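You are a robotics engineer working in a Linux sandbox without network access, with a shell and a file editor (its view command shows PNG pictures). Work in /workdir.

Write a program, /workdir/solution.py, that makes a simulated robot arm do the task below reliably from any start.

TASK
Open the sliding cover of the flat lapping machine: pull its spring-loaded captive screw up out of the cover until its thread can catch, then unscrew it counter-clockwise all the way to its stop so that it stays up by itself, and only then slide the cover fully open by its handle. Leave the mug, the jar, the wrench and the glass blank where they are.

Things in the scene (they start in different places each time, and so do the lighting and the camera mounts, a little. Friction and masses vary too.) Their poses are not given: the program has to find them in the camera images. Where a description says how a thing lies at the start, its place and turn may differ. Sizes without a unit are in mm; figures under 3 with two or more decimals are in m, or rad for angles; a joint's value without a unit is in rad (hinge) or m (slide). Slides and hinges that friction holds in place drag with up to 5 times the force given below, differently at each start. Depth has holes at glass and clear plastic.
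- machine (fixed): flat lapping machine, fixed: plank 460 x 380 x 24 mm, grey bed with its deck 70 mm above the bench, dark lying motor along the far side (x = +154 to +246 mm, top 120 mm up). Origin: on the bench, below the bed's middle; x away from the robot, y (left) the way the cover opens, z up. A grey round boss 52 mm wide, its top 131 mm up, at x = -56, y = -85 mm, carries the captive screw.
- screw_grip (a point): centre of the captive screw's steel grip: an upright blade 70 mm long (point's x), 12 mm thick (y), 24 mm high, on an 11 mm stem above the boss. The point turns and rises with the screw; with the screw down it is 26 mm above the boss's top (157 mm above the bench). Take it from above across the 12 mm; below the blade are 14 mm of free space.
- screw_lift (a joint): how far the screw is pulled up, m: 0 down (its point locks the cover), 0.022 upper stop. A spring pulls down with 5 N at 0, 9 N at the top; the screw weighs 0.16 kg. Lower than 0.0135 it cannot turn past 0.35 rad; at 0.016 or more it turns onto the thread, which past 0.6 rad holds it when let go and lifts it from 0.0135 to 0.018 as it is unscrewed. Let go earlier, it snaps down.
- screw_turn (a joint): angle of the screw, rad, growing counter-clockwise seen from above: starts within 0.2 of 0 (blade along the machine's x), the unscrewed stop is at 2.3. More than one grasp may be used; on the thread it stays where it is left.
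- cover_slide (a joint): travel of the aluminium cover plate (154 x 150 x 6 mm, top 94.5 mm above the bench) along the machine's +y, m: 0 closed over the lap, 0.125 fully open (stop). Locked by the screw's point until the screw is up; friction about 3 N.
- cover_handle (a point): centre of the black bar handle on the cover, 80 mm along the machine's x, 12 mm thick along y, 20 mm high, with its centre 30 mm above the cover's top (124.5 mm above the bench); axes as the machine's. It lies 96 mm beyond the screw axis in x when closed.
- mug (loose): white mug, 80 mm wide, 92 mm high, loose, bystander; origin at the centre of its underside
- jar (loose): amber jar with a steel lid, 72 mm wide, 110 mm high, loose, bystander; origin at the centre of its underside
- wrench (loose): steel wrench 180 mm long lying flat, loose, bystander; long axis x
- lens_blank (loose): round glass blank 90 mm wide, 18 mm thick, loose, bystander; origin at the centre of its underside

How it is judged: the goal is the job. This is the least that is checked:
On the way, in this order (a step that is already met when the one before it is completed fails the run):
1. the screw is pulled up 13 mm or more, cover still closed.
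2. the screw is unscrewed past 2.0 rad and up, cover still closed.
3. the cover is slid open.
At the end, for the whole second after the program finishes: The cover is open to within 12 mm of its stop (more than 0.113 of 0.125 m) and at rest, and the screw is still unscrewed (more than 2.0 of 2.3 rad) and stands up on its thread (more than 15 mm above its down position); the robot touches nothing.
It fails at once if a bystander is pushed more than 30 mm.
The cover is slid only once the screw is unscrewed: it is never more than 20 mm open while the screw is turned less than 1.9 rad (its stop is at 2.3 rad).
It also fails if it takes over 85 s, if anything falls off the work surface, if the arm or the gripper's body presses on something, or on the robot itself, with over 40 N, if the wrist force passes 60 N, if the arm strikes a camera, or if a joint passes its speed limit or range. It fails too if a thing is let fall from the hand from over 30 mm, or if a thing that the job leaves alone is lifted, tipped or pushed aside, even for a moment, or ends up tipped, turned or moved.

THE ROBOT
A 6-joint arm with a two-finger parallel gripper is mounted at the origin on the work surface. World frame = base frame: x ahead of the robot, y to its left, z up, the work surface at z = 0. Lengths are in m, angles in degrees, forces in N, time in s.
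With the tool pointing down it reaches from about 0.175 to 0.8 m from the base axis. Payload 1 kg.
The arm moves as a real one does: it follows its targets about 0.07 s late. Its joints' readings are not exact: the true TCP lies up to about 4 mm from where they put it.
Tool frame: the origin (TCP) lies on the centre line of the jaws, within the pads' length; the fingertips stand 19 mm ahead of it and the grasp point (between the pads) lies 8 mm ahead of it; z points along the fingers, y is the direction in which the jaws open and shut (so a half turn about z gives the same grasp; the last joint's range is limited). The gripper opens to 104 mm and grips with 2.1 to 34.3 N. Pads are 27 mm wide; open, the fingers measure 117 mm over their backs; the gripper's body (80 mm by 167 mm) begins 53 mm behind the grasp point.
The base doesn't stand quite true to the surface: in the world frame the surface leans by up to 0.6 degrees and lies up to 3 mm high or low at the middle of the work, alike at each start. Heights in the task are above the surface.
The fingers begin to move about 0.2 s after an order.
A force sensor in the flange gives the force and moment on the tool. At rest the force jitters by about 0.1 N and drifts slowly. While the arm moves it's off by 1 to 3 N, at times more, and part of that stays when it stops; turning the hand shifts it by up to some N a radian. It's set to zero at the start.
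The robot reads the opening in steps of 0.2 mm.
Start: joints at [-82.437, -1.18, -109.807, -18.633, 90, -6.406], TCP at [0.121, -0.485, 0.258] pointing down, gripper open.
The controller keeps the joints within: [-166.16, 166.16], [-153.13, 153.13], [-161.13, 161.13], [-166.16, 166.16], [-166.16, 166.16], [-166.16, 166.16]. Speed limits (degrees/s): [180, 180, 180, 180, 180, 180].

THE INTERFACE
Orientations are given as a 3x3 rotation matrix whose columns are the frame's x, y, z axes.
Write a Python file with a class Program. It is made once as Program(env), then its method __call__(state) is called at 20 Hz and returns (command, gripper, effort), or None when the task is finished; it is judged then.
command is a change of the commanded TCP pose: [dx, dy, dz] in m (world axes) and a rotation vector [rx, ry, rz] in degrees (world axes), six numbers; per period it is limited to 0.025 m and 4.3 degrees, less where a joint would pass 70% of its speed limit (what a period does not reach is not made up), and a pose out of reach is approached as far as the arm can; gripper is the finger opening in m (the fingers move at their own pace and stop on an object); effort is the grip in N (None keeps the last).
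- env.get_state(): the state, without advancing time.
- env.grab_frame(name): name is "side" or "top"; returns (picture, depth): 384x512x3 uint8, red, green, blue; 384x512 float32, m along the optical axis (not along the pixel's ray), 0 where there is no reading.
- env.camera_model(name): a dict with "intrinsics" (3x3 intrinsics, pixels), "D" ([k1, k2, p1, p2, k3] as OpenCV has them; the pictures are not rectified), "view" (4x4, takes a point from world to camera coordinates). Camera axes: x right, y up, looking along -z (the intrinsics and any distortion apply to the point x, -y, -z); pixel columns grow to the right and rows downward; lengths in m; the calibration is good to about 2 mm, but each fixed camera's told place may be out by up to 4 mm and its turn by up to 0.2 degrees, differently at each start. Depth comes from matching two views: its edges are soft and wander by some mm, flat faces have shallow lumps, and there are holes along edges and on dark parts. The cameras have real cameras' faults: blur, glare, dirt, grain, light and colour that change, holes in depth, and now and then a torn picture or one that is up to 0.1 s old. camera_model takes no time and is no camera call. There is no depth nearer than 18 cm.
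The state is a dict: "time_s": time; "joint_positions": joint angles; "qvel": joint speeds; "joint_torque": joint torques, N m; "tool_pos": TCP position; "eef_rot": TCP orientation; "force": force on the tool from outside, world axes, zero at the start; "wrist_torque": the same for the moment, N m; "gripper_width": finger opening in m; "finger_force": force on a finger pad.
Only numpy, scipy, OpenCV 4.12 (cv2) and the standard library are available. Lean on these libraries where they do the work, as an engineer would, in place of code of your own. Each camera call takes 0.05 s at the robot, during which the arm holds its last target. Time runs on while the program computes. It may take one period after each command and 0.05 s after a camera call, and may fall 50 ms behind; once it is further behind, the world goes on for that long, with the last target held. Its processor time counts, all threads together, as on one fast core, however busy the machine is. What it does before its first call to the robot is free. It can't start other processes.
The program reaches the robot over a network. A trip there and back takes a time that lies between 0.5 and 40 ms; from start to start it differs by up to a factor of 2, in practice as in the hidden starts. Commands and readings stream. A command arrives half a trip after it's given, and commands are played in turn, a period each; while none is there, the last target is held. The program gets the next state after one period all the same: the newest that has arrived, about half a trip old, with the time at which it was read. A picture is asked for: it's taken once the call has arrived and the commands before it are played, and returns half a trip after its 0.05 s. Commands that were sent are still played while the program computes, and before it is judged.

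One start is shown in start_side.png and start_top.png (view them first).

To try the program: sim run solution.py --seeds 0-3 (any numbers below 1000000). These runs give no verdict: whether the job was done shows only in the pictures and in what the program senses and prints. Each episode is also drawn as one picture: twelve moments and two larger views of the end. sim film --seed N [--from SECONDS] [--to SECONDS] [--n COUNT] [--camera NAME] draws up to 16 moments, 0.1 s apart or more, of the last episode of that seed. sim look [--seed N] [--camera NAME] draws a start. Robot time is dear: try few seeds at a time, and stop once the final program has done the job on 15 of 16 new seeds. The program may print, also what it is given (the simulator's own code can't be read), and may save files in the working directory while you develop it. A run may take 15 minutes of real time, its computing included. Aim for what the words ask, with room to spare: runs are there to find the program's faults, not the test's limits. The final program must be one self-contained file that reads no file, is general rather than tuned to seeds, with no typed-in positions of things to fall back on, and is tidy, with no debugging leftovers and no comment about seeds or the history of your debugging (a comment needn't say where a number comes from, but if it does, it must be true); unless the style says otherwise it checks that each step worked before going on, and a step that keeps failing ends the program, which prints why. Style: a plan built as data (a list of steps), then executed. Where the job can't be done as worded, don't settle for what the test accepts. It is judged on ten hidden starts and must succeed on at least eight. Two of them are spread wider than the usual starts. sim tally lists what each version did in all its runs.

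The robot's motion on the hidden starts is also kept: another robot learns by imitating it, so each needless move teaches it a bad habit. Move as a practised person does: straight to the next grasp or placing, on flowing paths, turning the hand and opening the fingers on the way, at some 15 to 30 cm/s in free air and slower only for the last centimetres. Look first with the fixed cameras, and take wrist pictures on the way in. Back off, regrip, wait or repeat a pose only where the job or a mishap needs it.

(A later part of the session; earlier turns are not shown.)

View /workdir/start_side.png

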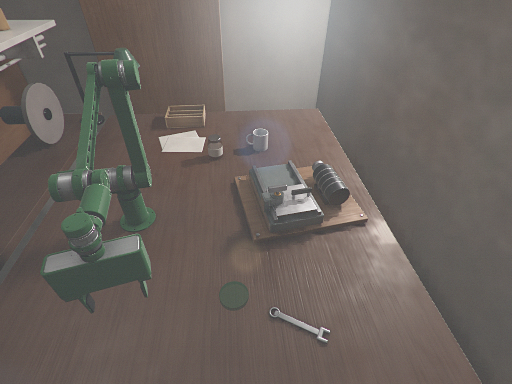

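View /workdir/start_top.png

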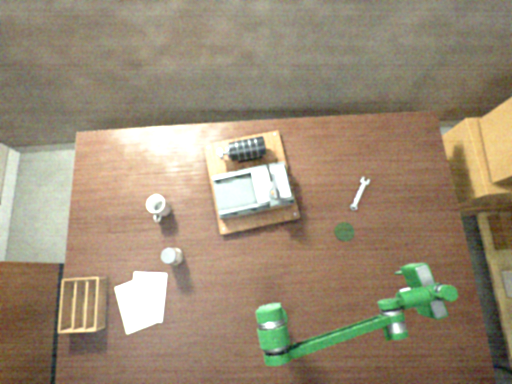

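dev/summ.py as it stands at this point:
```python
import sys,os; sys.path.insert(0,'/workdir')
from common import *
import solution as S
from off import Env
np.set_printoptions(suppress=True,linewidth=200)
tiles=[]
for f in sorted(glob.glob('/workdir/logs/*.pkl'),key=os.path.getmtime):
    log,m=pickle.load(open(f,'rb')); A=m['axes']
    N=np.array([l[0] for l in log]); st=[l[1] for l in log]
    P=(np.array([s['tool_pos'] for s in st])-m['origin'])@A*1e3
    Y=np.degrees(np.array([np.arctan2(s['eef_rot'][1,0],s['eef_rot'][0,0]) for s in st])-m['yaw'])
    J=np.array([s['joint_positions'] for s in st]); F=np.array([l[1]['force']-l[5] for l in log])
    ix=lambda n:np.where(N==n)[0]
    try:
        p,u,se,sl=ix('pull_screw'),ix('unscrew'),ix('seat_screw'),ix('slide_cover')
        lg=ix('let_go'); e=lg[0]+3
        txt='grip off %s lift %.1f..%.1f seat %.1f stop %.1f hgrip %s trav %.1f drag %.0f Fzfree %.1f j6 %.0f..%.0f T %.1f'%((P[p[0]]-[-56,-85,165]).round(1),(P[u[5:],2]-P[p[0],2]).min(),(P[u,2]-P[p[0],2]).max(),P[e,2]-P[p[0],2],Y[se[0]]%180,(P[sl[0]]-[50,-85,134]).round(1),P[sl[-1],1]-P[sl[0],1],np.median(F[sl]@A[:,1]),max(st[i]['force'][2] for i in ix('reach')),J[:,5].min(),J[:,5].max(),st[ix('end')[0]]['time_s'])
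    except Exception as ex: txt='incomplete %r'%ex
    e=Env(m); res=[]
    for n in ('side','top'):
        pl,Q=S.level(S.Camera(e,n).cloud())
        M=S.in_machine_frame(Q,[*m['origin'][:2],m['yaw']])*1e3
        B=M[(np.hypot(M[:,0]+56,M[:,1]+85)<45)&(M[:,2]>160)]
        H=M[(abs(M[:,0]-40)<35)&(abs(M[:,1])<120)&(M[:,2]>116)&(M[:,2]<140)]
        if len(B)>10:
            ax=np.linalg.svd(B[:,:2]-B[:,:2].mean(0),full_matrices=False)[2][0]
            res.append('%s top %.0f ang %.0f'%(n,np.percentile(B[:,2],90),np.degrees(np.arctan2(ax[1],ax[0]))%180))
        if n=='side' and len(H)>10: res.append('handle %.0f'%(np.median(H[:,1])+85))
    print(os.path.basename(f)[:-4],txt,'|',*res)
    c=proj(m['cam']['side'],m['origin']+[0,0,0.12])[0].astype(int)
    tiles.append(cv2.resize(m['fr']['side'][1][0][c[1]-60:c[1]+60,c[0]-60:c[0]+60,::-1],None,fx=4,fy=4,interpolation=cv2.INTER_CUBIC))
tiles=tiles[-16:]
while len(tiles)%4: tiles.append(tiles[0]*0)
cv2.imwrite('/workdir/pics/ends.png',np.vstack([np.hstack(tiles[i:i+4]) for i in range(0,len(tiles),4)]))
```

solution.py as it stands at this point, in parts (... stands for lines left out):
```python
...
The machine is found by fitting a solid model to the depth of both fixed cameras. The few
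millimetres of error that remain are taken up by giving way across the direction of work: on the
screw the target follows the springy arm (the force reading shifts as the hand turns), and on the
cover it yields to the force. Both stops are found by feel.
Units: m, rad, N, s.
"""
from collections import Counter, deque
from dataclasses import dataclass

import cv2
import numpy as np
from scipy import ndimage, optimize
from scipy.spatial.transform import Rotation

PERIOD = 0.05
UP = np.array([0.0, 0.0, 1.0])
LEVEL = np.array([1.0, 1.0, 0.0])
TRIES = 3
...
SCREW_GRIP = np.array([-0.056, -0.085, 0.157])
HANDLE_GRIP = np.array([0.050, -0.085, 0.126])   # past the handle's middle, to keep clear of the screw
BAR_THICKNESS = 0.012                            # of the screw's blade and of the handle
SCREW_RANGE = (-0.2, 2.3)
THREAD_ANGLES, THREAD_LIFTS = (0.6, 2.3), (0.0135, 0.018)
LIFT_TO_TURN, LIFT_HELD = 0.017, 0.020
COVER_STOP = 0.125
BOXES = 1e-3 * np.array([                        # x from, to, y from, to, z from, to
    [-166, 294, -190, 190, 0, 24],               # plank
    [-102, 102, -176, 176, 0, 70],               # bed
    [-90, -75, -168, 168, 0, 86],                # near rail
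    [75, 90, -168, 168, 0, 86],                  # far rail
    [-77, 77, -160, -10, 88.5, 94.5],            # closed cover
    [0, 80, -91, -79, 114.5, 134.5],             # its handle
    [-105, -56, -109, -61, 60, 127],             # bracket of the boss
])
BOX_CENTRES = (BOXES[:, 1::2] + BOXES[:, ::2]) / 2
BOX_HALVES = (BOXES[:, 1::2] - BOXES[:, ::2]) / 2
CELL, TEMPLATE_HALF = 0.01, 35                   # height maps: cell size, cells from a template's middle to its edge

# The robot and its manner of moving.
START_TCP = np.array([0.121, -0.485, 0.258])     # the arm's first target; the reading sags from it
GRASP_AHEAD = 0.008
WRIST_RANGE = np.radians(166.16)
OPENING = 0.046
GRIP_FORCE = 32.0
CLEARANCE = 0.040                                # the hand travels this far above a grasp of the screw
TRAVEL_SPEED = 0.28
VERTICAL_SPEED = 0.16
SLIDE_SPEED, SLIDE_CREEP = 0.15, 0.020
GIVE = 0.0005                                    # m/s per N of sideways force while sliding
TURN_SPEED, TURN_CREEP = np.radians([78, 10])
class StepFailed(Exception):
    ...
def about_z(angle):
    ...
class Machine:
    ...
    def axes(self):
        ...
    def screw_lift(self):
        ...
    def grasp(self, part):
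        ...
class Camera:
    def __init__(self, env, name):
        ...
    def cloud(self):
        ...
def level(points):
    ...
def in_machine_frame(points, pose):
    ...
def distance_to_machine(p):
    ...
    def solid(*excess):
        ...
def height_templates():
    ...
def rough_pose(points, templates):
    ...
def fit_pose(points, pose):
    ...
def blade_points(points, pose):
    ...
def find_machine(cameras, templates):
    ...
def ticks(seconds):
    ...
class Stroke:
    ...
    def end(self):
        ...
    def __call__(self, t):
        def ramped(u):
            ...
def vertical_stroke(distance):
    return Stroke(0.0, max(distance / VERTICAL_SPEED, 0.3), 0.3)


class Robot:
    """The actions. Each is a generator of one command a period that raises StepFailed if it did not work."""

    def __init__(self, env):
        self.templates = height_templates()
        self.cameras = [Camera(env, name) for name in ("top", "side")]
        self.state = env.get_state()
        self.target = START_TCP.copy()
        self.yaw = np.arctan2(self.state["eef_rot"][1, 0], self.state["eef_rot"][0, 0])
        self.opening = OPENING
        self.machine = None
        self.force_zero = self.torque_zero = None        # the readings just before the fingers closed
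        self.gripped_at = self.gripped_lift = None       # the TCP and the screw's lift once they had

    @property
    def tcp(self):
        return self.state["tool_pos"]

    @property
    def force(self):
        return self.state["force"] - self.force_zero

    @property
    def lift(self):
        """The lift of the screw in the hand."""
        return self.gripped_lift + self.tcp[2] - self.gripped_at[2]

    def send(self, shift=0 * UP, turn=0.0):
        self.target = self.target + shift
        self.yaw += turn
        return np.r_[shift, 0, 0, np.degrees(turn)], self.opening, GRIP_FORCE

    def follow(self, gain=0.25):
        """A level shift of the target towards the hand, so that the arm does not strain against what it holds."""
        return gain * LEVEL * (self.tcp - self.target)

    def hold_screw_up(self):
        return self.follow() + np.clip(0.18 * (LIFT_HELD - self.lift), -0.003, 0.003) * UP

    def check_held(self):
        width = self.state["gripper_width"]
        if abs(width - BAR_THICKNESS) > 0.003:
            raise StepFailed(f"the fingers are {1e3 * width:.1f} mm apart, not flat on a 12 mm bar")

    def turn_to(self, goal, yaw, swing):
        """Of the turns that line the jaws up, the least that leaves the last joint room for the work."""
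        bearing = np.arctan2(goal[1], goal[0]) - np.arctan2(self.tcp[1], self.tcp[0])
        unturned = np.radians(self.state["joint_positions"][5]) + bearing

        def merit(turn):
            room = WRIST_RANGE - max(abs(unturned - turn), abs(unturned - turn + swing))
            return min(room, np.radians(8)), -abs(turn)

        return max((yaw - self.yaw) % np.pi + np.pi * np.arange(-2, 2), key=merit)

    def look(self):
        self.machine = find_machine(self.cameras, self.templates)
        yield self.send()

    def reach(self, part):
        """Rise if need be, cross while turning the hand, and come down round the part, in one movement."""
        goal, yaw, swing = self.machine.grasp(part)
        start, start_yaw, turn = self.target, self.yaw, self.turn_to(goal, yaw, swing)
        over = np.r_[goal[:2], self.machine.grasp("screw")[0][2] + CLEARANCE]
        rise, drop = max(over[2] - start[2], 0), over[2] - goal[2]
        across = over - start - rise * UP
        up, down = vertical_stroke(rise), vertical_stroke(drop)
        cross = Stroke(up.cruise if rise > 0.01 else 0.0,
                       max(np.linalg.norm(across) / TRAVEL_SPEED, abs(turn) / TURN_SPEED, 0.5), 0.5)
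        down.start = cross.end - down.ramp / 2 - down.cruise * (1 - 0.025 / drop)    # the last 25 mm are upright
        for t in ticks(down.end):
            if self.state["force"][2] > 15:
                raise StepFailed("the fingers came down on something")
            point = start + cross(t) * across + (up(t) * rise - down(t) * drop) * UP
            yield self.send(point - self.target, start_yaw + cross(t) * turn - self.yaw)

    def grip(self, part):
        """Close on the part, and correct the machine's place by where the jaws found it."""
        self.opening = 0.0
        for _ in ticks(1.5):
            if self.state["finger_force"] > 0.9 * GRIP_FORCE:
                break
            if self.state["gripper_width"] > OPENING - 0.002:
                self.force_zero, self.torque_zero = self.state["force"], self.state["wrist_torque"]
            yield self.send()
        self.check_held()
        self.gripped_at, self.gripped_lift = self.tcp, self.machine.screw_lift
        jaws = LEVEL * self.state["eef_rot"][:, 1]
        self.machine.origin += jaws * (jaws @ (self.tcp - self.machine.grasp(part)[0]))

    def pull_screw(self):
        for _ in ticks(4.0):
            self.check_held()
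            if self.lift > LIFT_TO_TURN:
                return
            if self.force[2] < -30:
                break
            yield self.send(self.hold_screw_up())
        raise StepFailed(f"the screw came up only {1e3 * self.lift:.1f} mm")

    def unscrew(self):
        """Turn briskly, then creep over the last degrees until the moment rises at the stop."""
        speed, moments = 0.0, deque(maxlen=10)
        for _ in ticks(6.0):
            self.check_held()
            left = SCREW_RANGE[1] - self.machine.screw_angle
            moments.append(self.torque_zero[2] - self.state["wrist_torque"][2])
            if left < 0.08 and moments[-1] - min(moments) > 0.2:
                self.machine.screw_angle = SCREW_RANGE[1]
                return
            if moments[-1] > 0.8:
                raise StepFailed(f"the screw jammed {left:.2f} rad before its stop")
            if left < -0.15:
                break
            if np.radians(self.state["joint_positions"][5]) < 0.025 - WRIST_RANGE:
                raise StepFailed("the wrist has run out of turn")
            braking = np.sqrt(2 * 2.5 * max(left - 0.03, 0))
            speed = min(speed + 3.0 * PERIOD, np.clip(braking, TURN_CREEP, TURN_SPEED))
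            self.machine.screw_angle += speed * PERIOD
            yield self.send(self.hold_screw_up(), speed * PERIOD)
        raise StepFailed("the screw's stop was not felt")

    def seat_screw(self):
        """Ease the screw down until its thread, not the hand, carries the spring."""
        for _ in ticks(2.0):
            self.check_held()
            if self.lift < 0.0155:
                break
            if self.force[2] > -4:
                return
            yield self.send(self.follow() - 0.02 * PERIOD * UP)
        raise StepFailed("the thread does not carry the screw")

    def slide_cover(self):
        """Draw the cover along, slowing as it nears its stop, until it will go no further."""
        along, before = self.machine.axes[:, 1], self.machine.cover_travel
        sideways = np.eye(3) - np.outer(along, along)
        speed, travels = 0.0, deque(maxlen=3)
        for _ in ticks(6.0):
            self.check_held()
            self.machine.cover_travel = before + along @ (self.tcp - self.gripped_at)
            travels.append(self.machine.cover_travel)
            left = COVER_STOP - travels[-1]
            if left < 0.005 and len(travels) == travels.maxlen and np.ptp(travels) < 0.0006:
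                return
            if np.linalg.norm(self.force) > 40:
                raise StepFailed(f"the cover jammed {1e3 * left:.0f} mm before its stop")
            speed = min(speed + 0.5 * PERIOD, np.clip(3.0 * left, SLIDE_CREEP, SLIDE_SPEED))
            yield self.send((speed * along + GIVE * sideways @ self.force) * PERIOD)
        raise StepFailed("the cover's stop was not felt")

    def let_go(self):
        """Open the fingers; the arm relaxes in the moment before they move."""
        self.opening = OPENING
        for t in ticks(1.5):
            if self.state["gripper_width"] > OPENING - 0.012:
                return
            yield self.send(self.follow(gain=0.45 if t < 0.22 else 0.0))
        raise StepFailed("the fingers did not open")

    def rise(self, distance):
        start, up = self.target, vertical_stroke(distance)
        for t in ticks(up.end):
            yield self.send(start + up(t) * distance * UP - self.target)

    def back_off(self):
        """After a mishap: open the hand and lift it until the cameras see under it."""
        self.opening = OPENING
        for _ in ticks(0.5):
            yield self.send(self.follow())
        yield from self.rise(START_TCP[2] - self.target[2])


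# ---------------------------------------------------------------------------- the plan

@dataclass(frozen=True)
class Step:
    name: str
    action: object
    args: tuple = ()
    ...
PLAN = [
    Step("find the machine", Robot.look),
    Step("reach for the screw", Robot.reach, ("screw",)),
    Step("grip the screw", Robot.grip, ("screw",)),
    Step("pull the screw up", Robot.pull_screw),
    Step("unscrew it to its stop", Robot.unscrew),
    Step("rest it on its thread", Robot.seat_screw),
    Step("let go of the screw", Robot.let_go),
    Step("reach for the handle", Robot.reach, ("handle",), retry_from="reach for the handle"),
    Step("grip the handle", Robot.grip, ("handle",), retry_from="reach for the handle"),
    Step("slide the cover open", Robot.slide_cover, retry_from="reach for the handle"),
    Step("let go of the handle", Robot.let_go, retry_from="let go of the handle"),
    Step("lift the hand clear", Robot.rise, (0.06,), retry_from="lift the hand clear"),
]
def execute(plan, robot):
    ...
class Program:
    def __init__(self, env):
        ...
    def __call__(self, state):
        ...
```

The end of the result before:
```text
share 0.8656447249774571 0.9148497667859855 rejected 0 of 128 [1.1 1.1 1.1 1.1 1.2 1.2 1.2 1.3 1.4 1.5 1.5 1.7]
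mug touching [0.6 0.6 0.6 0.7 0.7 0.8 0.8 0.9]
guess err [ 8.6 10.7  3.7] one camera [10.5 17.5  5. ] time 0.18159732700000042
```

```bash
cd /workdir; rm logs/*; cat solution.py dev/tail.py > dev/logged.py; sim run dev/logged.py --seeds 3-4 | grep -v drawn
cat > dev/fault.py <<'E'

_n={'look':0,'h':0}
_fm=find_machine
def find_machine(c,t):
    global GRIP_FORCE
    m=_fm(c,t); _n['look']+=1
    print('look',_n['look'],(m.origin*1e3).round(1),np.degrees([m.yaw,m.screw_angle]).round(1))
    if _n['look']==1: m.origin=m.origin+m.axes@[0,0.026,0]
    GRIP_FORCE = 2.5 if _n['look']==2 else 32.0
    return m
_g=Machine.grasp
def _grasp(s,part):
    p,y,w=_g(s,part)
    if part=='handle':
        _n['h']+=1
        if _n['h']==1: p=p+0.03*UP
    return p,y,w
Machine.grasp=_grasp
E
cat solution.py dev/fault.py dev/tail.py > dev/faulty.py; sim run dev/faulty.py --seeds 6; cd dev; python3 summ.py
```

```text
seed 3: ran (15.47 s)
  peaks (forces smoothed over 0.04 s; joint_speed as a share of its limit): {'wrist_N': 17.57, 'joint_speed': 0.44}
  printed:
    log 0.571_0.060 yaw -12.5 screw -7.9
    The screw is up at its stop and the cover is open by 125 mm.
seed 4: ran (15.47 s)
  peaks (forces smoothed over 0.04 s; joint_speed as a share of its limit): {'wrist_N': 20.04, 'joint_speed': 0.43}
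  printed:
    log 0.633_0.131 yaw -14.7 screw 6.7
    The screw is up at its stop and the cover is open by 125 mm.
2 run
seed 6: ran (24.81 s, 0.1 s of it while the program computed)
  peaks (forces smoothed over 0.04 s; joint_speed as a share of its limit): {'wrist_N': 32.51, 'joint_speed': 0.44}
  printed:
    look 1 [ 617.  -108.4    2.5] [ 3.7 14.8]
    log 0.615_-0.082 yaw 3.7 screw 14.8
    Could not reach for the screw: the fingers came down on something.
    look 2 [ 617.1 -108.4    2.6] [ 3.8 17. ]
    Could not unscrew it to its stop: the fingers are 6.4 mm apart, not flat on a 12 mm bar.
    look 3 [ 617.1 -108.2    2.5] [ 3.8 15.9]
    Could not grip the handle: the fingers are 0.4 mm apart, not flat on a 12 mm bar.
    The screw is up at its stop and the cover is open by 125 mm.
seed 6 drawn, picture: /workdir/pics/film_26_6.png
1 run
0.571_0.060 grip off [ 0.   0.2 -0.2] lift 19.4..20.1 seat 17.3 stop 133.2 hgrip [-0.1  0.7 -0. ] trav 125.1 drag -9 Fzfree 2.5 j6 -130..16 T 13.5 | side top 181 ang 129 handle 121 top top 185 ang 136
0.633_0.131 grip off [ 0.2 -0.7 -0.1] lift 19.3..21.4 seat 17.5 stop 133.0 hgrip [-0.1 -0.3  0. ] trav 125.0 drag -8 Fzfree 2.3 j6 -119..23 T 13.5 | side top 181 ang 129 handle 123 top top 184 ang 134
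0.615_-0.082 grip off [  0.1 -25.8  -0.6] lift 19.1..20.7 seat 17.6 stop 133.4 hgrip [ -0.  -25.2  -0.4] trav 125.1 drag -8 Fzfree 2.2 j6 -24..139 T 22.8 | side top 185 ang 129 handle 97 top top 184 ang 127
```

```bash
cd /workdir; python3 - <<'E'
s=open('solution.py').read()
s=s.replace('''    def pull_screw(self):
        for _ in ticks(4.0):
            self.check_held()
            if self.lift > LIFT_TO_TURN:
                return
''','''    def pull_screw(self):
        """Draw the screw up until it is high enough for its thread, with the spring's load in the hand."""
        for _ in ticks(3.0):
            self.check_held()
            if self.lift > LIFT_TO_TURN and self.force[2] < -6:
                return
''').replace('''f"the screw came up only {1e3 * self.lift:.1f} mm")''','''f"the hand rose to {1e3 * self.lift:.1f} mm with a load of {-self.force[2]:.1f} N")''')
s=s.replace('''CELL, TEMPLATE_HALF = 0.01, 35                   # height maps: cell size, cells from a template's middle to its edge
''','''CELL = 0.01                                      # of the height maps
TEMPLATE_HALF = 35                               # cells from a template's middle to its edge
''')
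s=s.replace("    action: object\n","    action: Callable\n").replace("from dataclasses import dataclass\n","from dataclasses import dataclass\nfrom typing import Callable\n")
open('solution.py','w').write(s)
E
cat solution.py; awk 'length>115' solution.py; sim run solution.py --seeds 100-107
```

```text
"""Open the lapping machine's cover: pull up and unscrew the captive screw, then slide the cover.

The machine is found by fitting a solid model to the depth of both fixed cameras. The few
millimetres of error that remain are taken up by giving way across the direction of work: on the
screw the target follows the springy arm (the force reading shifts as the hand turns), and on the
cover it yields to the force. Both stops are found by feel.
Units: m, rad, N, s.
"""
from collections import Counter, deque
from dataclasses import dataclass
from typing import Callable

import cv2
import numpy as np
from scipy import ndimage, optimize
from scipy.spatial.transform import Rotation

PERIOD = 0.05
UP = np.array([0.0, 0.0, 1.0])
LEVEL = np.array([1.0, 1.0, 0.0])
TRIES = 3

# The machine, in its own frame.
SCREW_GRIP = np.array([-0.056, -0.085, 0.157])
HANDLE_GRIP = np.array([0.050, -0.085, 0.126])   # past the handle's middle, to keep clear of the screw
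BAR_THICKNESS = 0.012                            # of the screw's blade and of the handle
SCREW_RANGE = (-0.2, 2.3)
THREAD_ANGLES, THREAD_LIFTS = (0.6, 2.3), (0.0135, 0.018)
LIFT_TO_TURN, LIFT_HELD = 0.017, 0.020
COVER_STOP = 0.125
BOXES = 1e-3 * np.array([                        # x from, to, y from, to, z from, to
    [-166, 294, -190, 190, 0, 24],               # plank
    [-102, 102, -176, 176, 0, 70],               # bed
    [-90, -75, -168, 168, 0, 86],                # near rail
    [75, 90, -168, 168, 0, 86],                  # far rail
    [-77, 77, -160, -10, 88.5, 94.5],            # closed cover
    [0, 80, -91, -79, 114.5, 134.5],             # its handle
    [-105, -56, -109, -61, 60, 127],             # bracket of the boss
])
BOX_CENTRES = (BOXES[:, 1::2] + BOXES[:, ::2]) / 2
BOX_HALVES = (BOXES[:, 1::2] - BOXES[:, ::2]) / 2
CELL = 0.01                                      # of the height maps
TEMPLATE_HALF = 35                               # cells from a template's middle to its edge

# The robot and its manner of moving.
START_TCP = np.array([0.121, -0.485, 0.258])     # the arm's first target; the reading sags from it
GRASP_AHEAD = 0.008
WRIST_RANGE = np.radians(166.16)
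OPENING = 0.046
GRIP_FORCE = 32.0
CLEARANCE = 0.040                                # the hand travels this far above a grasp of the screw
TRAVEL_SPEED = 0.28
VERTICAL_SPEED = 0.16
SLIDE_SPEED, SLIDE_CREEP = 0.15, 0.020
GIVE = 0.0005                                    # m/s per N of sideways force while sliding
TURN_SPEED, TURN_CREEP = np.radians([78, 10])


class StepFailed(Exception):
    """A step did not do what it should; the message says what was sensed."""


def about_z(angle):
    return Rotation.from_rotvec(angle * UP).as_matrix()


@dataclass
class Machine:
    """What is known of the machine: its place, and the state of its screw and cover."""
    origin: np.ndarray
    yaw: float
    screw_angle: float
    cover_travel: float = 0.0

    @property
    def axes(self):
        return about_z(self.yaw)

    @property
    def screw_lift(self):
        """How high the screw stands when left alone."""
        return np.interp(self.screw_angle, THREAD_ANGLES, THREAD_LIFTS, left=0.0)

    def grasp(self, part):
        """TCP and yaw that take a part across its thickness, and the last joint's swing while it is worked."""
        if part == "screw":
            point, yaw = SCREW_GRIP + self.screw_lift * UP, self.yaw + self.screw_angle
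            swing = self.screw_angle - SCREW_RANGE[1]
        else:
            point, yaw = HANDLE_GRIP + [0, self.cover_travel, 0], self.yaw
            swing = (COVER_STOP - self.cover_travel) / np.linalg.norm(self.origin)
        return self.origin + self.axes @ point + GRASP_AHEAD * UP, yaw, swing


# ---------------------------------------------------------------------------- perception

class Camera:
    def __init__(self, env, name):
        self.env, self.name = env, name
        model = env.camera_model(name)
        pixels = np.mgrid[:384, :512][::-1].reshape(2, -1).T.astype(float)
        xy = cv2.undistortPoints(pixels[:, None], model["intrinsics"], model["D"])[:, 0]
        pose = np.linalg.inv(model["view"])
        self.centre = pose[:3, 3]
        self.rays = np.c_[xy[:, 0], -xy[:, 1], -np.ones(len(xy))] @ pose[:3, :3].T

    def cloud(self):
        """World points on and just above the bench ahead of the robot, from the median of three frames."""
        depth = np.median([self.env.grab_frame(self.name)[1].ravel() for _ in range(3)], axis=0)
        points = self.centre + self.rays * depth[:, None]
        x, y, z = points.T
        return points[(depth > 0) & (x > 0.15) & (x < 1.1) & (abs(y) < 0.6) & (z > -0.03) & (z < 0.21)]


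def level(points):
    """Fit the bench, z = a x + b y + c; return (a, b, c) and the points with their heights above it."""
    basis = np.c_[points[:, :2], np.ones(len(points))]
    plane = np.zeros(3)
    for band in (0.015, 0.008, 0.005):
        near = abs(points[:, 2] - basis @ plane) < band
        plane = np.linalg.lstsq(basis[near], points[near, 2], rcond=None)[0]
    return plane, points - np.outer(basis @ plane, UP)


def in_machine_frame(points, pose):
    x, y, yaw = pose
    return (points - [x, y, 0]) @ about_z(yaw)


def distance_to_machine(p):
    """Signed distance of machine-frame points to the model: the boxes, the motor and the boss."""
    def solid(*excess):
        outside = np.sqrt(sum(np.maximum(e, 0) ** 2 for e in excess))
        return outside + np.minimum(np.maximum.reduce(excess), 0)

    x, y, z = p.T
    boxes = solid(*(abs(p[:, i] - BOX_CENTRES[:, i, None]) - BOX_HALVES[:, i, None] for i in range(3)))
    motor = solid(np.hypot(x - 0.200, z - 0.074) - 0.046, abs(y + 0.0125) - 0.0875)
    boss = solid(np.hypot(x - SCREW_GRIP[0], y - SCREW_GRIP[1]) - 0.026, abs(z - 0.116) - 0.015)
    return np.minimum.reduce([boxes.min(axis=0), motor, boss])


def height_templates():
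    """The model's height map round its origin, for each of a full circle of yaws."""
    span, heights = CELL * np.arange(-TEMPLATE_HALF, TEMPLATE_HALF + 1), np.arange(0.0, 0.14, 0.01)
    grid = np.stack(np.meshgrid(span, span, heights, indexing="ij"), axis=-1)
    inside = distance_to_machine(grid.reshape(-1, 3)).reshape(grid.shape[:3]) < CELL / 2
    top = (inside * heights).max(axis=2).astype(np.float32)
    return {np.radians(yaw): ndimage.rotate(top, yaw, reshape=False, order=1) for yaw in range(-180, 180, 8)}


def rough_pose(points, templates):
    """The (x, y, yaw) at which the model's height map best matches the one seen."""
    corner = points[:, :2].min(axis=0)
    cells = np.round((points[:, :2] - corner) / CELL).astype(int)
    seen = np.zeros(cells.max(axis=0) + 1, np.float32)
    np.maximum.at(seen, tuple(cells.T), np.where(points[:, 2] < 0.14, points[:, 2], 0).astype(np.float32))
    seen = np.pad(seen, TEMPLATE_HALF)
    scores = {yaw: cv2.matchTemplate(seen, template, cv2.TM_CCOEFF) for yaw, template in templates.items()}
    yaw = max(scores, key=lambda candidate: scores[candidate].max())
    return np.r_[corner + CELL * np.array(np.unravel_index(scores[yaw].argmax(), scores[yaw].shape)), yaw]


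def fit_pose(points, pose):
    """Refine (x, y, yaw) against one camera's points; None if the model does not explain them."""
    local = in_machine_frame(points, pose)
    on_plank = (abs(local - BOX_CENTRES[0])[:, :2] < BOX_HALVES[0, :2] + 0.015).all(axis=1)
    points = points[on_plank & (points[:, 2] > 0.008) & (points[:, 2] < 0.14)][::2]
    if len(points) < 500:
        return None
    fit = optimize.least_squares(lambda q: distance_to_machine(in_machine_frame(points, q)), pose,
                                 loss="cauchy", f_scale=0.003, x_scale=[1, 1, 5], xtol=1e-4)
    return fit.x if np.mean(abs(fit.fun) < 0.005) > 0.75 else None


def blade_points(points, pose):
    """The screw blade's points seen from above, about their own middle."""
    local = in_machine_frame(points, pose) - SCREW_GRIP
    blade = local[(np.hypot(local[:, 0], local[:, 1]) < 0.045) & (local[:, 2] > -0.009), :2]
    return blade - blade.mean(axis=0) if len(blade) else blade


def find_machine(cameras, templates):
    """Fit each camera on its own, as each has its own calibration error, and average the good fits."""
    views = [level(points) for camera in cameras if len(points := camera.cloud()) > 1000]
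    if not views:
        raise StepFailed("neither camera gives depth of the bench")
    guess = rough_pose(np.vstack([points for _, points in views]), templates)
    fits = [(plane, pose, blade_points(points, pose))
            for plane, points in views if (pose := fit_pose(points, guess)) is not None]
    if not fits:
        raise StepFailed("the machine's model fits neither camera's depth")
    planes, poses, blades = zip(*fits)
    blade = np.vstack(blades)
    if len(blade) < 15:
        raise StepFailed("the screw's blade is not to be seen on its boss")
    dx, dy = np.linalg.svd(blade, full_matrices=False)[2][0]
    lowest = np.mean(SCREW_RANGE) - np.pi / 2
    angle = lowest + (np.arctan2(dy, dx) - lowest) % np.pi
    x, y, yaw = np.mean(poses, axis=0)
    return Machine(np.array([x, y, np.mean(planes, axis=0) @ [x, y, 1]]), yaw, np.clip(angle, *SCREW_RANGE))


# ---------------------------------------------------------------------------- motion

def ticks(seconds):
    """The time at the end of each period of a span."""
    return PERIOD * np.arange(1, np.ceil(seconds / PERIOD) + 1)


@dataclass
class Stroke:
    """A share that goes from 0 to 1 in cruise + ramp seconds, speeding up and slowing down smoothly."""
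    start: float
    cruise: float
    ramp: float

    @property
    def end(self):
        return self.start + self.cruise + self.ramp

    def __call__(self, t):
        def ramped(u):
            v = np.clip(u, 0, self.ramp)
            return v / 2 - self.ramp / (2 * np.pi) * np.sin(np.pi * v / self.ramp) + max(u - self.ramp, 0)

        return (ramped(t - self.start) - ramped(t - self.start - self.cruise)) / self.cruise


def vertical_stroke(distance):
    return Stroke(0.0, max(distance / VERTICAL_SPEED, 0.3), 0.3)


class Robot:
    """The actions. Each is a generator of one command a period that raises StepFailed if it did not work."""

    def __init__(self, env):
        self.templates = height_templates()
        self.cameras = [Camera(env, name) for name in ("top", "side")]
        self.state = env.get_state()
        self.target = START_TCP.copy()
        self.yaw = np.arctan2(self.state["eef_rot"][1, 0], self.state["eef_rot"][0, 0])
        self.opening = OPENING
        self.machine = None
        self.force_zero = self.torque_zero = None        # the readings just before the fingers closed
        self.gripped_at = self.gripped_lift = None       # the TCP and the screw's lift once they had

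    @property
    def tcp(self):
        return self.state["tool_pos"]

    @property
    def force(self):
        return self.state["force"] - self.force_zero

    @property
    def lift(self):
        """The lift of the screw in the hand."""
        return self.gripped_lift + self.tcp[2] - self.gripped_at[2]

    def send(self, shift=0 * UP, turn=0.0):
        self.target = self.target + shift
        self.yaw += turn
        return np.r_[shift, 0, 0, np.degrees(turn)], self.opening, GRIP_FORCE

    def follow(self, gain=0.25):
        """A level shift of the target towards the hand, so that the arm does not strain against what it holds."""
        return gain * LEVEL * (self.tcp - self.target)

    def hold_screw_up(self):
        return self.follow() + np.clip(0.18 * (LIFT_HELD - self.lift), -0.003, 0.003) * UP

    def check_held(self):
        width = self.state["gripper_width"]
        if abs(width - BAR_THICKNESS) > 0.003:
            raise StepFailed(f"the fingers are {1e3 * width:.1f} mm apart, not flat on a 12 mm bar")

    def turn_to(self, goal, yaw, swing):
        """Of the turns that line the jaws up, the least that leaves the last joint room for the work."""
        bearing = np.arctan2(goal[1], goal[0]) - np.arctan2(self.tcp[1], self.tcp[0])
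        unturned = np.radians(self.state["joint_positions"][5]) + bearing

        def merit(turn):
            room = WRIST_RANGE - max(abs(unturned - turn), abs(unturned - turn + swing))
            return min(room, np.radians(8)), -abs(turn)

        return max((yaw - self.yaw) % np.pi + np.pi * np.arange(-2, 2), key=merit)

    def look(self):
        self.machine = find_machine(self.cameras, self.templates)
        yield self.send()

    def reach(self, part):
        """Rise if need be, cross while turning the hand, and come down round the part, in one movement."""
        goal, yaw, swing = self.machine.grasp(part)
        start, start_yaw, turn = self.target, self.yaw, self.turn_to(goal, yaw, swing)
        over = np.r_[goal[:2], self.machine.grasp("screw")[0][2] + CLEARANCE]
        rise, drop = max(over[2] - start[2], 0), over[2] - goal[2]
        across = over - start - rise * UP
        up, down = vertical_stroke(rise), vertical_stroke(drop)
        cross = Stroke(up.cruise if rise > 0.01 else 0.0,
                       max(np.linalg.norm(across) / TRAVEL_SPEED, abs(turn) / TURN_SPEED, 0.5), 0.5)
        down.start = cross.end - down.ramp / 2 - down.cruise * (1 - 0.025 / drop)    # the last 25 mm are upright
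        for t in ticks(down.end):
            if self.state["force"][2] > 15:
                raise StepFailed("the fingers came down on something")
            point = start + cross(t) * across + (up(t) * rise - down(t) * drop) * UP
            yield self.send(point - self.target, start_yaw + cross(t) * turn - self.yaw)

    def grip(self, part):
        """Close on the part, and correct the machine's place by where the jaws found it."""
        self.opening = 0.0
        for _ in ticks(1.5):
            if self.state["finger_force"] > 0.9 * GRIP_FORCE:
                break
            if self.state["gripper_width"] > OPENING - 0.002:
                self.force_zero, self.torque_zero = self.state["force"], self.state["wrist_torque"]
            yield self.send()
        self.check_held()
        self.gripped_at, self.gripped_lift = self.tcp, self.machine.screw_lift
        jaws = LEVEL * self.state["eef_rot"][:, 1]
        self.machine.origin += jaws * (jaws @ (self.tcp - self.machine.grasp(part)[0]))

    def pull_screw(self):
        """Draw the screw up until it is high enough for its thread, with the spring's load in the hand."""
        for _ in ticks(3.0):
            self.check_held()
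            if self.lift > LIFT_TO_TURN and self.force[2] < -6:
                return
            if self.force[2] < -30:
                break
            yield self.send(self.hold_screw_up())
        raise StepFailed(f"the hand rose to {1e3 * self.lift:.1f} mm with a load of {-self.force[2]:.1f} N")

    def unscrew(self):
        """Turn briskly, then creep over the last degrees until the moment rises at the stop."""
        speed, moments = 0.0, deque(maxlen=10)
        for _ in ticks(6.0):
            self.check_held()
            left = SCREW_RANGE[1] - self.machine.screw_angle
            moments.append(self.torque_zero[2] - self.state["wrist_torque"][2])
            if left < 0.08 and moments[-1] - min(moments) > 0.2:
                self.machine.screw_angle = SCREW_RANGE[1]
                return
            if moments[-1] > 0.8:
                raise StepFailed(f"the screw jammed {left:.2f} rad before its stop")
            if left < -0.15:
                break
            if np.radians(self.state["joint_positions"][5]) < 0.025 - WRIST_RANGE:
                raise StepFailed("the wrist has run out of turn")
            braking = np.sqrt(2 * 2.5 * max(left - 0.03, 0))
            speed = min(speed + 3.0 * PERIOD, np.clip(braking, TURN_CREEP, TURN_SPEED))
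            self.machine.screw_angle += speed * PERIOD
            yield self.send(self.hold_screw_up(), speed * PERIOD)
        raise StepFailed("the screw's stop was not felt")

    def seat_screw(self):
        """Ease the screw down until its thread, not the hand, carries the spring."""
        for _ in ticks(2.0):
            self.check_held()
            if self.lift < 0.0155:
                break
            if self.force[2] > -4:
                return
            yield self.send(self.follow() - 0.02 * PERIOD * UP)
        raise StepFailed("the thread does not carry the screw")

    def slide_cover(self):
        """Draw the cover along, slowing as it nears its stop, until it will go no further."""
        along, before = self.machine.axes[:, 1], self.machine.cover_travel
        sideways = np.eye(3) - np.outer(along, along)
        speed, travels = 0.0, deque(maxlen=3)
        for _ in ticks(6.0):
            self.check_held()
            self.machine.cover_travel = before + along @ (self.tcp - self.gripped_at)
            travels.append(self.machine.cover_travel)
            left = COVER_STOP - travels[-1]
            if left < 0.005 and len(travels) == travels.maxlen and np.ptp(travels) < 0.0006:
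                return
            if np.linalg.norm(self.force) > 40:
                raise StepFailed(f"the cover jammed {1e3 * left:.0f} mm before its stop")
            speed = min(speed + 0.5 * PERIOD, np.clip(3.0 * left, SLIDE_CREEP, SLIDE_SPEED))
            yield self.send((speed * along + GIVE * sideways @ self.force) * PERIOD)
        raise StepFailed("the cover's stop was not felt")

    def let_go(self):
        """Open the fingers; the arm relaxes in the moment before they move."""
        self.opening = OPENING
        for t in ticks(1.5):
            if self.state["gripper_width"] > OPENING - 0.012:
                return
            yield self.send(self.follow(gain=0.45 if t < 0.22 else 0.0))
        raise StepFailed("the fingers did not open")

    def rise(self, distance):
        start, up = self.target, vertical_stroke(distance)
        for t in ticks(up.end):
            yield self.send(start + up(t) * distance * UP - self.target)

    def back_off(self):
        """After a mishap: open the hand and lift it until the cameras see under it."""
        self.opening = OPENING
        for _ in ticks(0.5):
            yield self.send(self.follow())
        yield from self.rise(START_TCP[2] - self.target[2])


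# ---------------------------------------------------------------------------- the plan

@dataclass(frozen=True)
class Step:
    name: str
    action: Callable
    args: tuple = ()
    retry_from: str = "find the machine"


PLAN = [
    Step("find the machine", Robot.look),
    Step("reach for the screw", Robot.reach, ("screw",)),
    Step("grip the screw", Robot.grip, ("screw",)),
    Step("pull the screw up", Robot.pull_screw),
    Step("unscrew it to its stop", Robot.unscrew),
    Step("rest it on its thread", Robot.seat_screw),
    Step("let go of the screw", Robot.let_go),
    Step("reach for the handle", Robot.reach, ("handle",), retry_from="reach for the handle"),
    Step("grip the handle", Robot.grip, ("handle",), retry_from="reach for the handle"),
    Step("slide the cover open", Robot.slide_cover, retry_from="reach for the handle"),
    Step("let go of the handle", Robot.let_go, retry_from="let go of the handle"),
    Step("lift the hand clear", Robot.rise, (0.06,), retry_from="lift the hand clear"),
]


def execute(plan, robot):
    """Run the steps in turn. After a failure back off and resume where the step says, or give up."""
    names, failures, index = [step.name for step in plan], Counter(), 0
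    while index < len(plan):
        step = plan[index]
        try:
            yield from step.action(robot, *step.args)
            index += 1
        except StepFailed as why:
            print(f"Could not {step.name}: {why}.")
            failures[step.name] += 1
            yield from robot.back_off()
            if failures[step.name] == TRIES:
                print(f"Giving up after {TRIES} tries.")
                return
            index = names.index(step.retry_from)
    print(f"The screw is up at its stop and the cover is open by {1e3 * robot.machine.cover_travel:.0f} mm.")


class Program:
    def __init__(self, env):
        self.robot = Robot(env)
        self.commands = execute(PLAN, self.robot)

    def __call__(self, state):
        self.robot.state = state
        return next(self.commands, None)
seed 100: ran (13.47 s)
  peaks (forces smoothed over 0.04 s; joint_speed as a share of its limit): {'wrist_N': 17.7, 'joint_speed': 0.48}
  printed:
    The screw is up at its stop and the cover is open by 125 mm.
seed 101: ran (13.49 s, 0.07 s of it while the program computed)
  peaks (forces smoothed over 0.04 s; joint_speed as a share of its limit): {'wrist_N': 19.24, 'joint_speed': 0.43}
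  printed:
    The screw is up at its stop and the cover is open by 125 mm.
seed 102: ran (14.2 s, 0.08 s of it while the program computed)
  peaks (forces smoothed over 0.04 s; joint_speed as a share of its limit): {'wrist_N': 16.82, 'joint_speed': 0.45}
  printed:
    The screw is up at its stop and the cover is open by 125 mm.
seed 103: ran (14.04 s, 0.11 s of it while the program computed)
  peaks (forces smoothed over 0.04 s; joint_speed as a share of its limit): {'wrist_N': 19.83, 'joint_speed': 0.45}
  printed:
    The screw is up at its stop and the cover is open by 125 mm.
seed 104: ran (14.42 s)
  peaks (forces smoothed over 0.04 s; joint_speed as a share of its limit): {'wrist_N': 20.1, 'joint_speed': 0.44}
  printed:
    The screw is up at its stop and the cover is open by 125 mm.
seed 105: ran (14.97 s)
  peaks (forces smoothed over 0.04 s; joint_speed as a share of its limit): {'wrist_N': 17.51, 'joint_speed': 0.45}
  printed:
    The screw is up at its stop and the cover is open by 125 mm.
seed 106: ran (12.97 s, 0.11 s of it while the program computed)
  peaks (forces smoothed over 0.04 s; joint_speed as a share of its limit): {'wrist_N': 19.43, 'joint_speed': 0.43}
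  printed:
    The screw is up at its stop and the cover is open by 125 mm.
seed 107: ran (14.52 s, 0.05 s of it while the program computed)
  peaks (forces smoothed over 0.04 s; joint_speed as a share of its limit): {'wrist_N': 19.71, 'joint_speed': 0.45}
  printed:
    The screw is up at its stop and the cover is open by 125 mm.
seed 100 drawn, picture: /workdir/pics/film_34_100.png
seed 101 drawn, picture: /workdir/pics/film_34_101.png
seed 102 drawn, picture: /workdir/pics/film_34_102.png
seed 103 drawn, picture: /workdir/pics/film_34_103.png
seed 104 drawn, picture: /workdir/pics/film_34_104.png
seed 105 drawn, picture: /workdir/pics/film_34_105.png
seed 106 drawn, picture: /workdir/pics/film_34_106.png
seed 107 drawn, picture: /workdir/pics/film_34_107.png
8 run
```

```bash
cd /workdir; sim run solution.py --seeds 108-115 | grep -v -e drawn -e printed; sim tally; python3 - <<'E'
import cv2,glob,numpy as np
t=[]
for s in range(100,116):
    a=cv2.imread(glob.glob(f'pics/film_*_{s}.png')[0])[675:,600:]
    b=cv2.resize(a[115:305,215:455],None,fx=2,fy=2,interpolation=cv2.INTER_CUBIC); cv2.putText(b,str(s),(5,20),0,0.7,(0,255,255),2); t.append(b)
cv2.imwrite('pics/ends.png',np.vstack([np.hstack(t[i:i+4]) for i in range(0,16,4)]))
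E
```

View /workdir/pics/ends.png

View /workdir/pics/film_34_106.png

```text
seed 108: ran (15.22 s, 0.05 s of it while the program computed)
  peaks (forces smoothed over 0.04 s; joint_speed as a share of its limit): {'wrist_N': 18.97, 'joint_speed': 0.44}
    The screw is up at its stop and the cover is open by 125 mm.
seed 109: ran (14.82 s)
  peaks (forces smoothed over 0.04 s; joint_speed as a share of its limit): {'wrist_N': 19.57, 'joint_speed': 0.45}
    The screw is up at its stop and the cover is open by 125 mm.
seed 110: ran (13.22 s, 0.1 s of it while the program computed)
  peaks (forces smoothed over 0.04 s; joint_speed as a share of its limit): {'wrist_N': 19.28, 'joint_speed': 0.52}
    The screw is up at its stop and the cover is open by 125 mm.
seed 111: ran (14.02 s)
  peaks (forces smoothed over 0.04 s; joint_speed as a share of its limit): {'wrist_N': 16.22, 'joint_speed': 0.45}
    The screw is up at its stop and the cover is open by 125 mm.
seed 112: ran (14.92 s)
  peaks (forces smoothed over 0.04 s; joint_speed as a share of its limit): {'wrist_N': 17.95, 'joint_speed': 0.44}
    The screw is up at its stop and the cover is open by 125 mm.
seed 113: ran (13.47 s)
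  peaks (forces smoothed over 0.04 s; joint_speed as a share of its limit): {'wrist_N': 19.34, 'joint_speed': 0.43}
    The screw is up at its stop and the cover is open by 125 mm.
seed 114: ran (13.16 s, 0.09 s of it while the program computed)
  peaks (forces smoothed over 0.04 s; joint_speed as a share of its limit): {'wrist_N': 19.76, 'joint_speed': 0.46}
    The screw is up at its stop and the cover is open by 125 mm.
seed 115: ran (14.72 s, 0.05 s of it while the program computed)
  peaks (forces smoothed over 0.04 s; joint_speed as a share of its limit): {'wrist_N': 17.53, 'joint_speed': 0.44}
    The screw is up at its stop and the cover is open by 125 mm.
8 run
version 1, dev/cap.py: 2 runs, on seeds 0-1; peak wrist force 0 N, highest fall 0 mm, largest shift of a thing to be left alone 0 mm
version 2, dev/cap.py: 14 runs, on seeds 2-15; peak wrist force 0 N, highest fall 0 mm, largest shift of a thing to be left alone 0 mm
version 3, dev/logged.py: 1 runs, on seeds 0; peak wrist force 26 N, highest fall 0 mm, largest shift of a thing to be left alone 0 mm
version 4, dev/logged.py: 6 runs, on seeds 0-5; peak wrist force 35 N, highest fall 0 mm, largest shift of a thing to be left alone 0 mm
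version 5, dev/logged.py: 2 runs, on seeds 3-4; peak wrist force 20 N, highest fall 0 mm, largest shift of a thing to be left alone 0 mm
version 6, dev/faulty.py: 1 runs, on seeds 6; peak wrist force 32 N, highest fall 0 mm, largest shift of a thing to be left alone 0 mm
version 7, solution.py as it stands: 16 runs, on seeds 100-115; peak wrist force 20 N, highest fall 0 mm, largest shift of a thing to be left alone 0 mm
```

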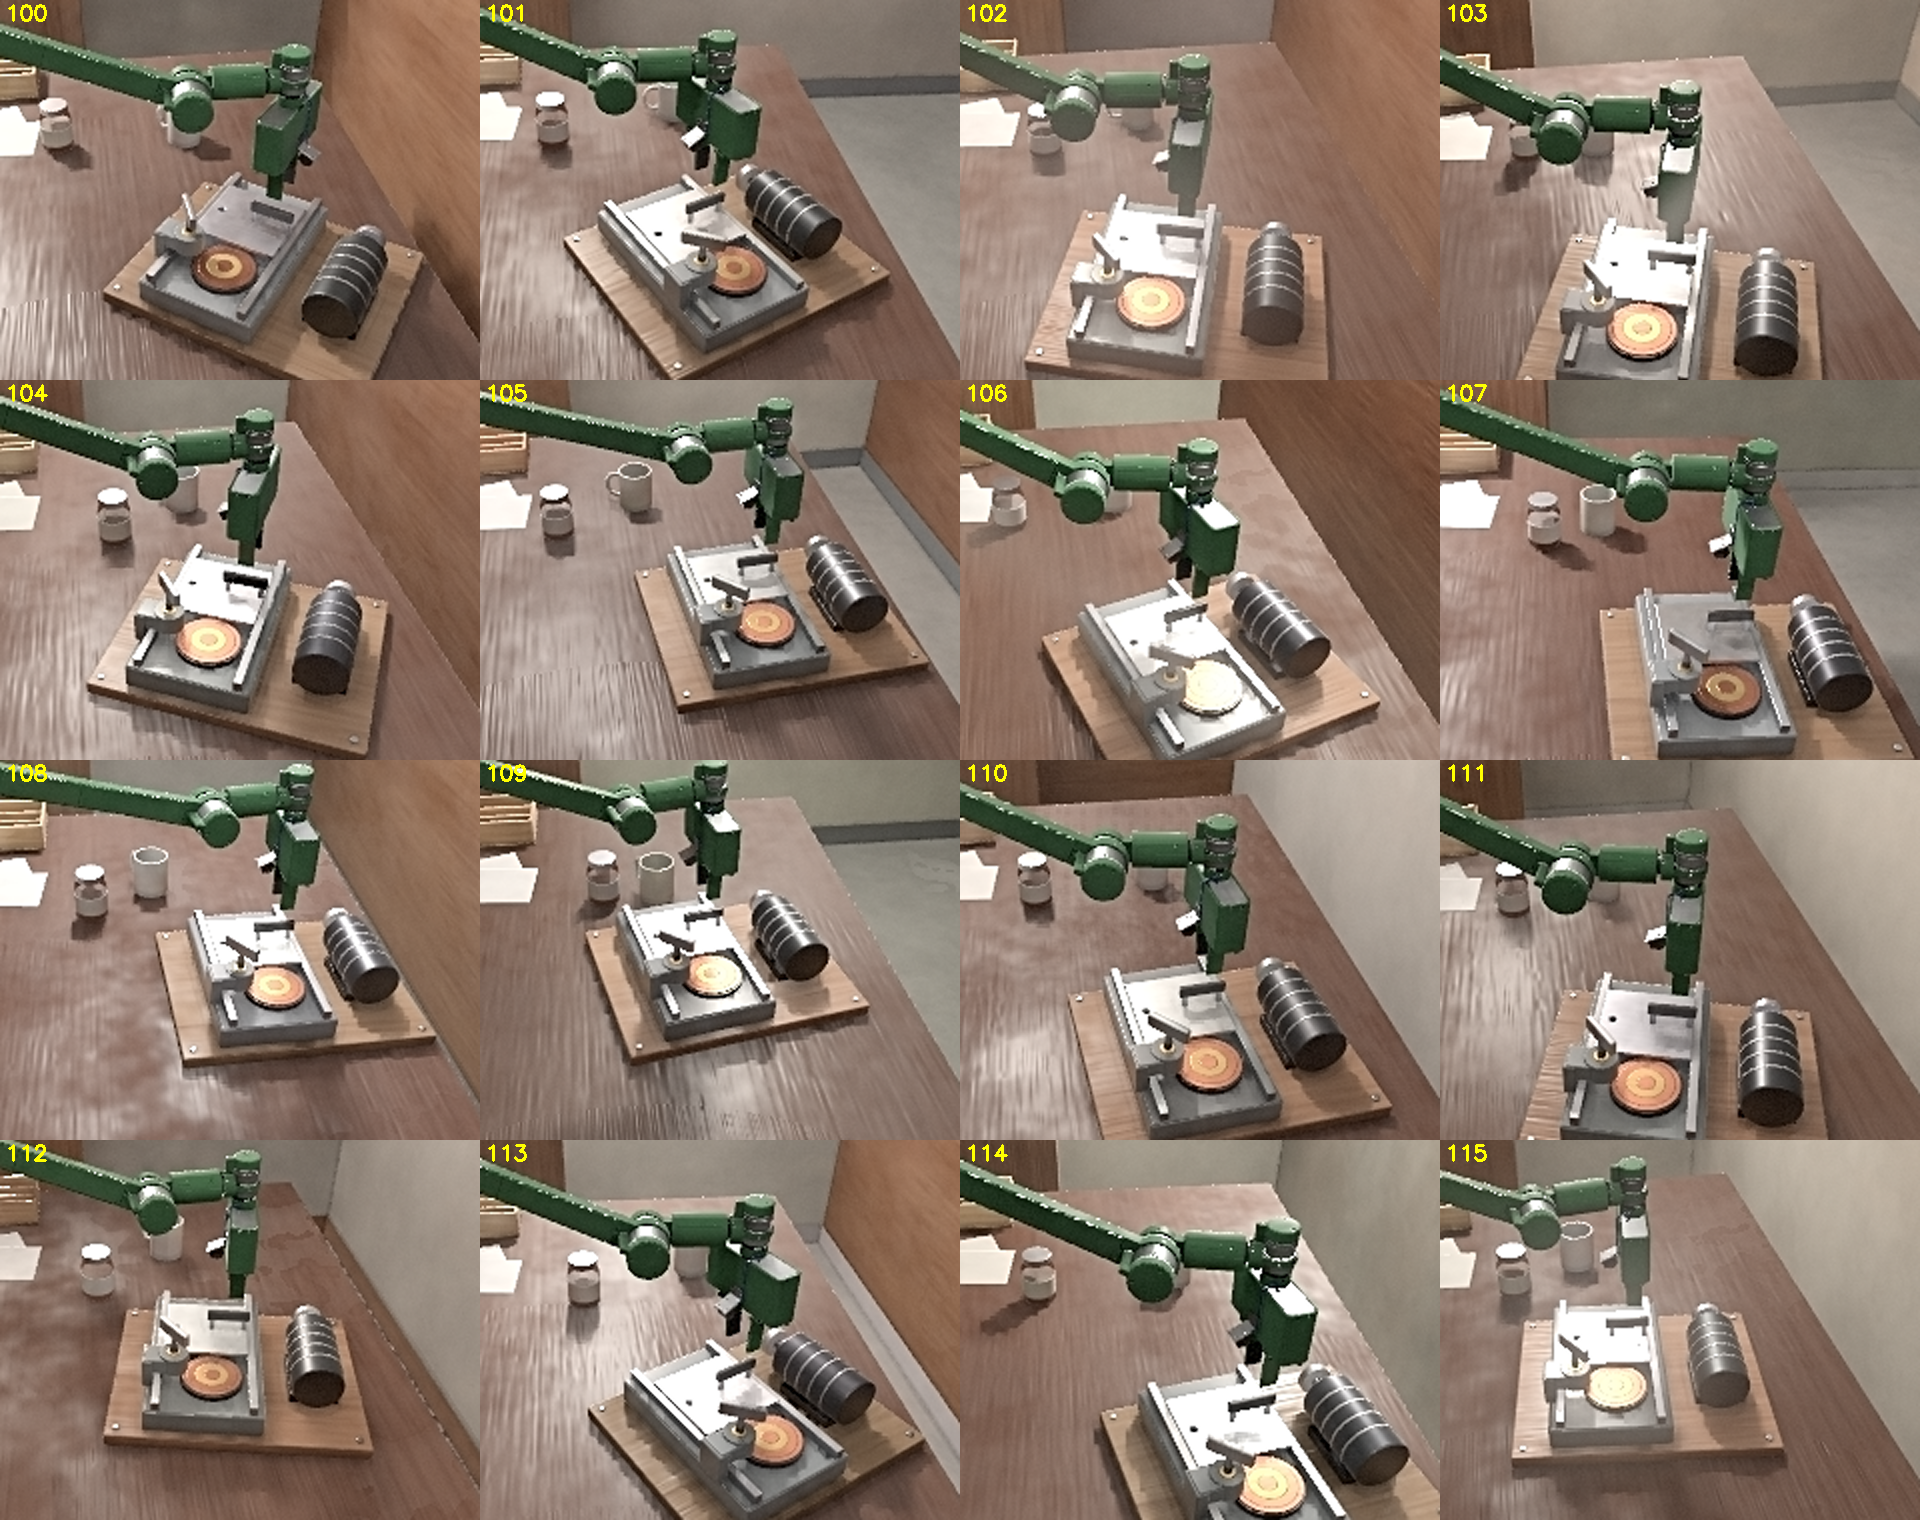

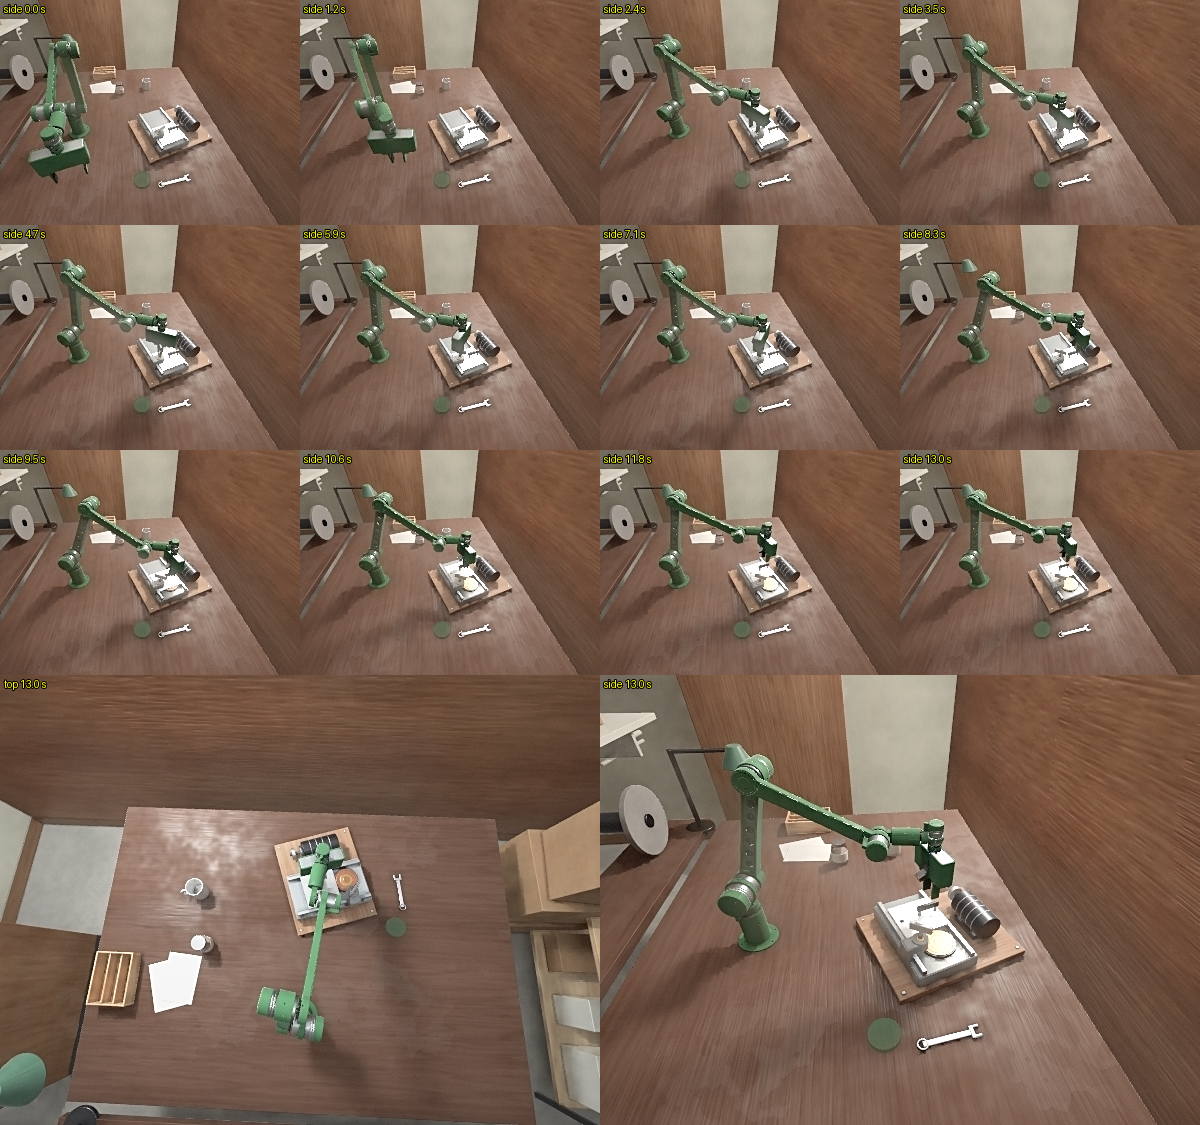

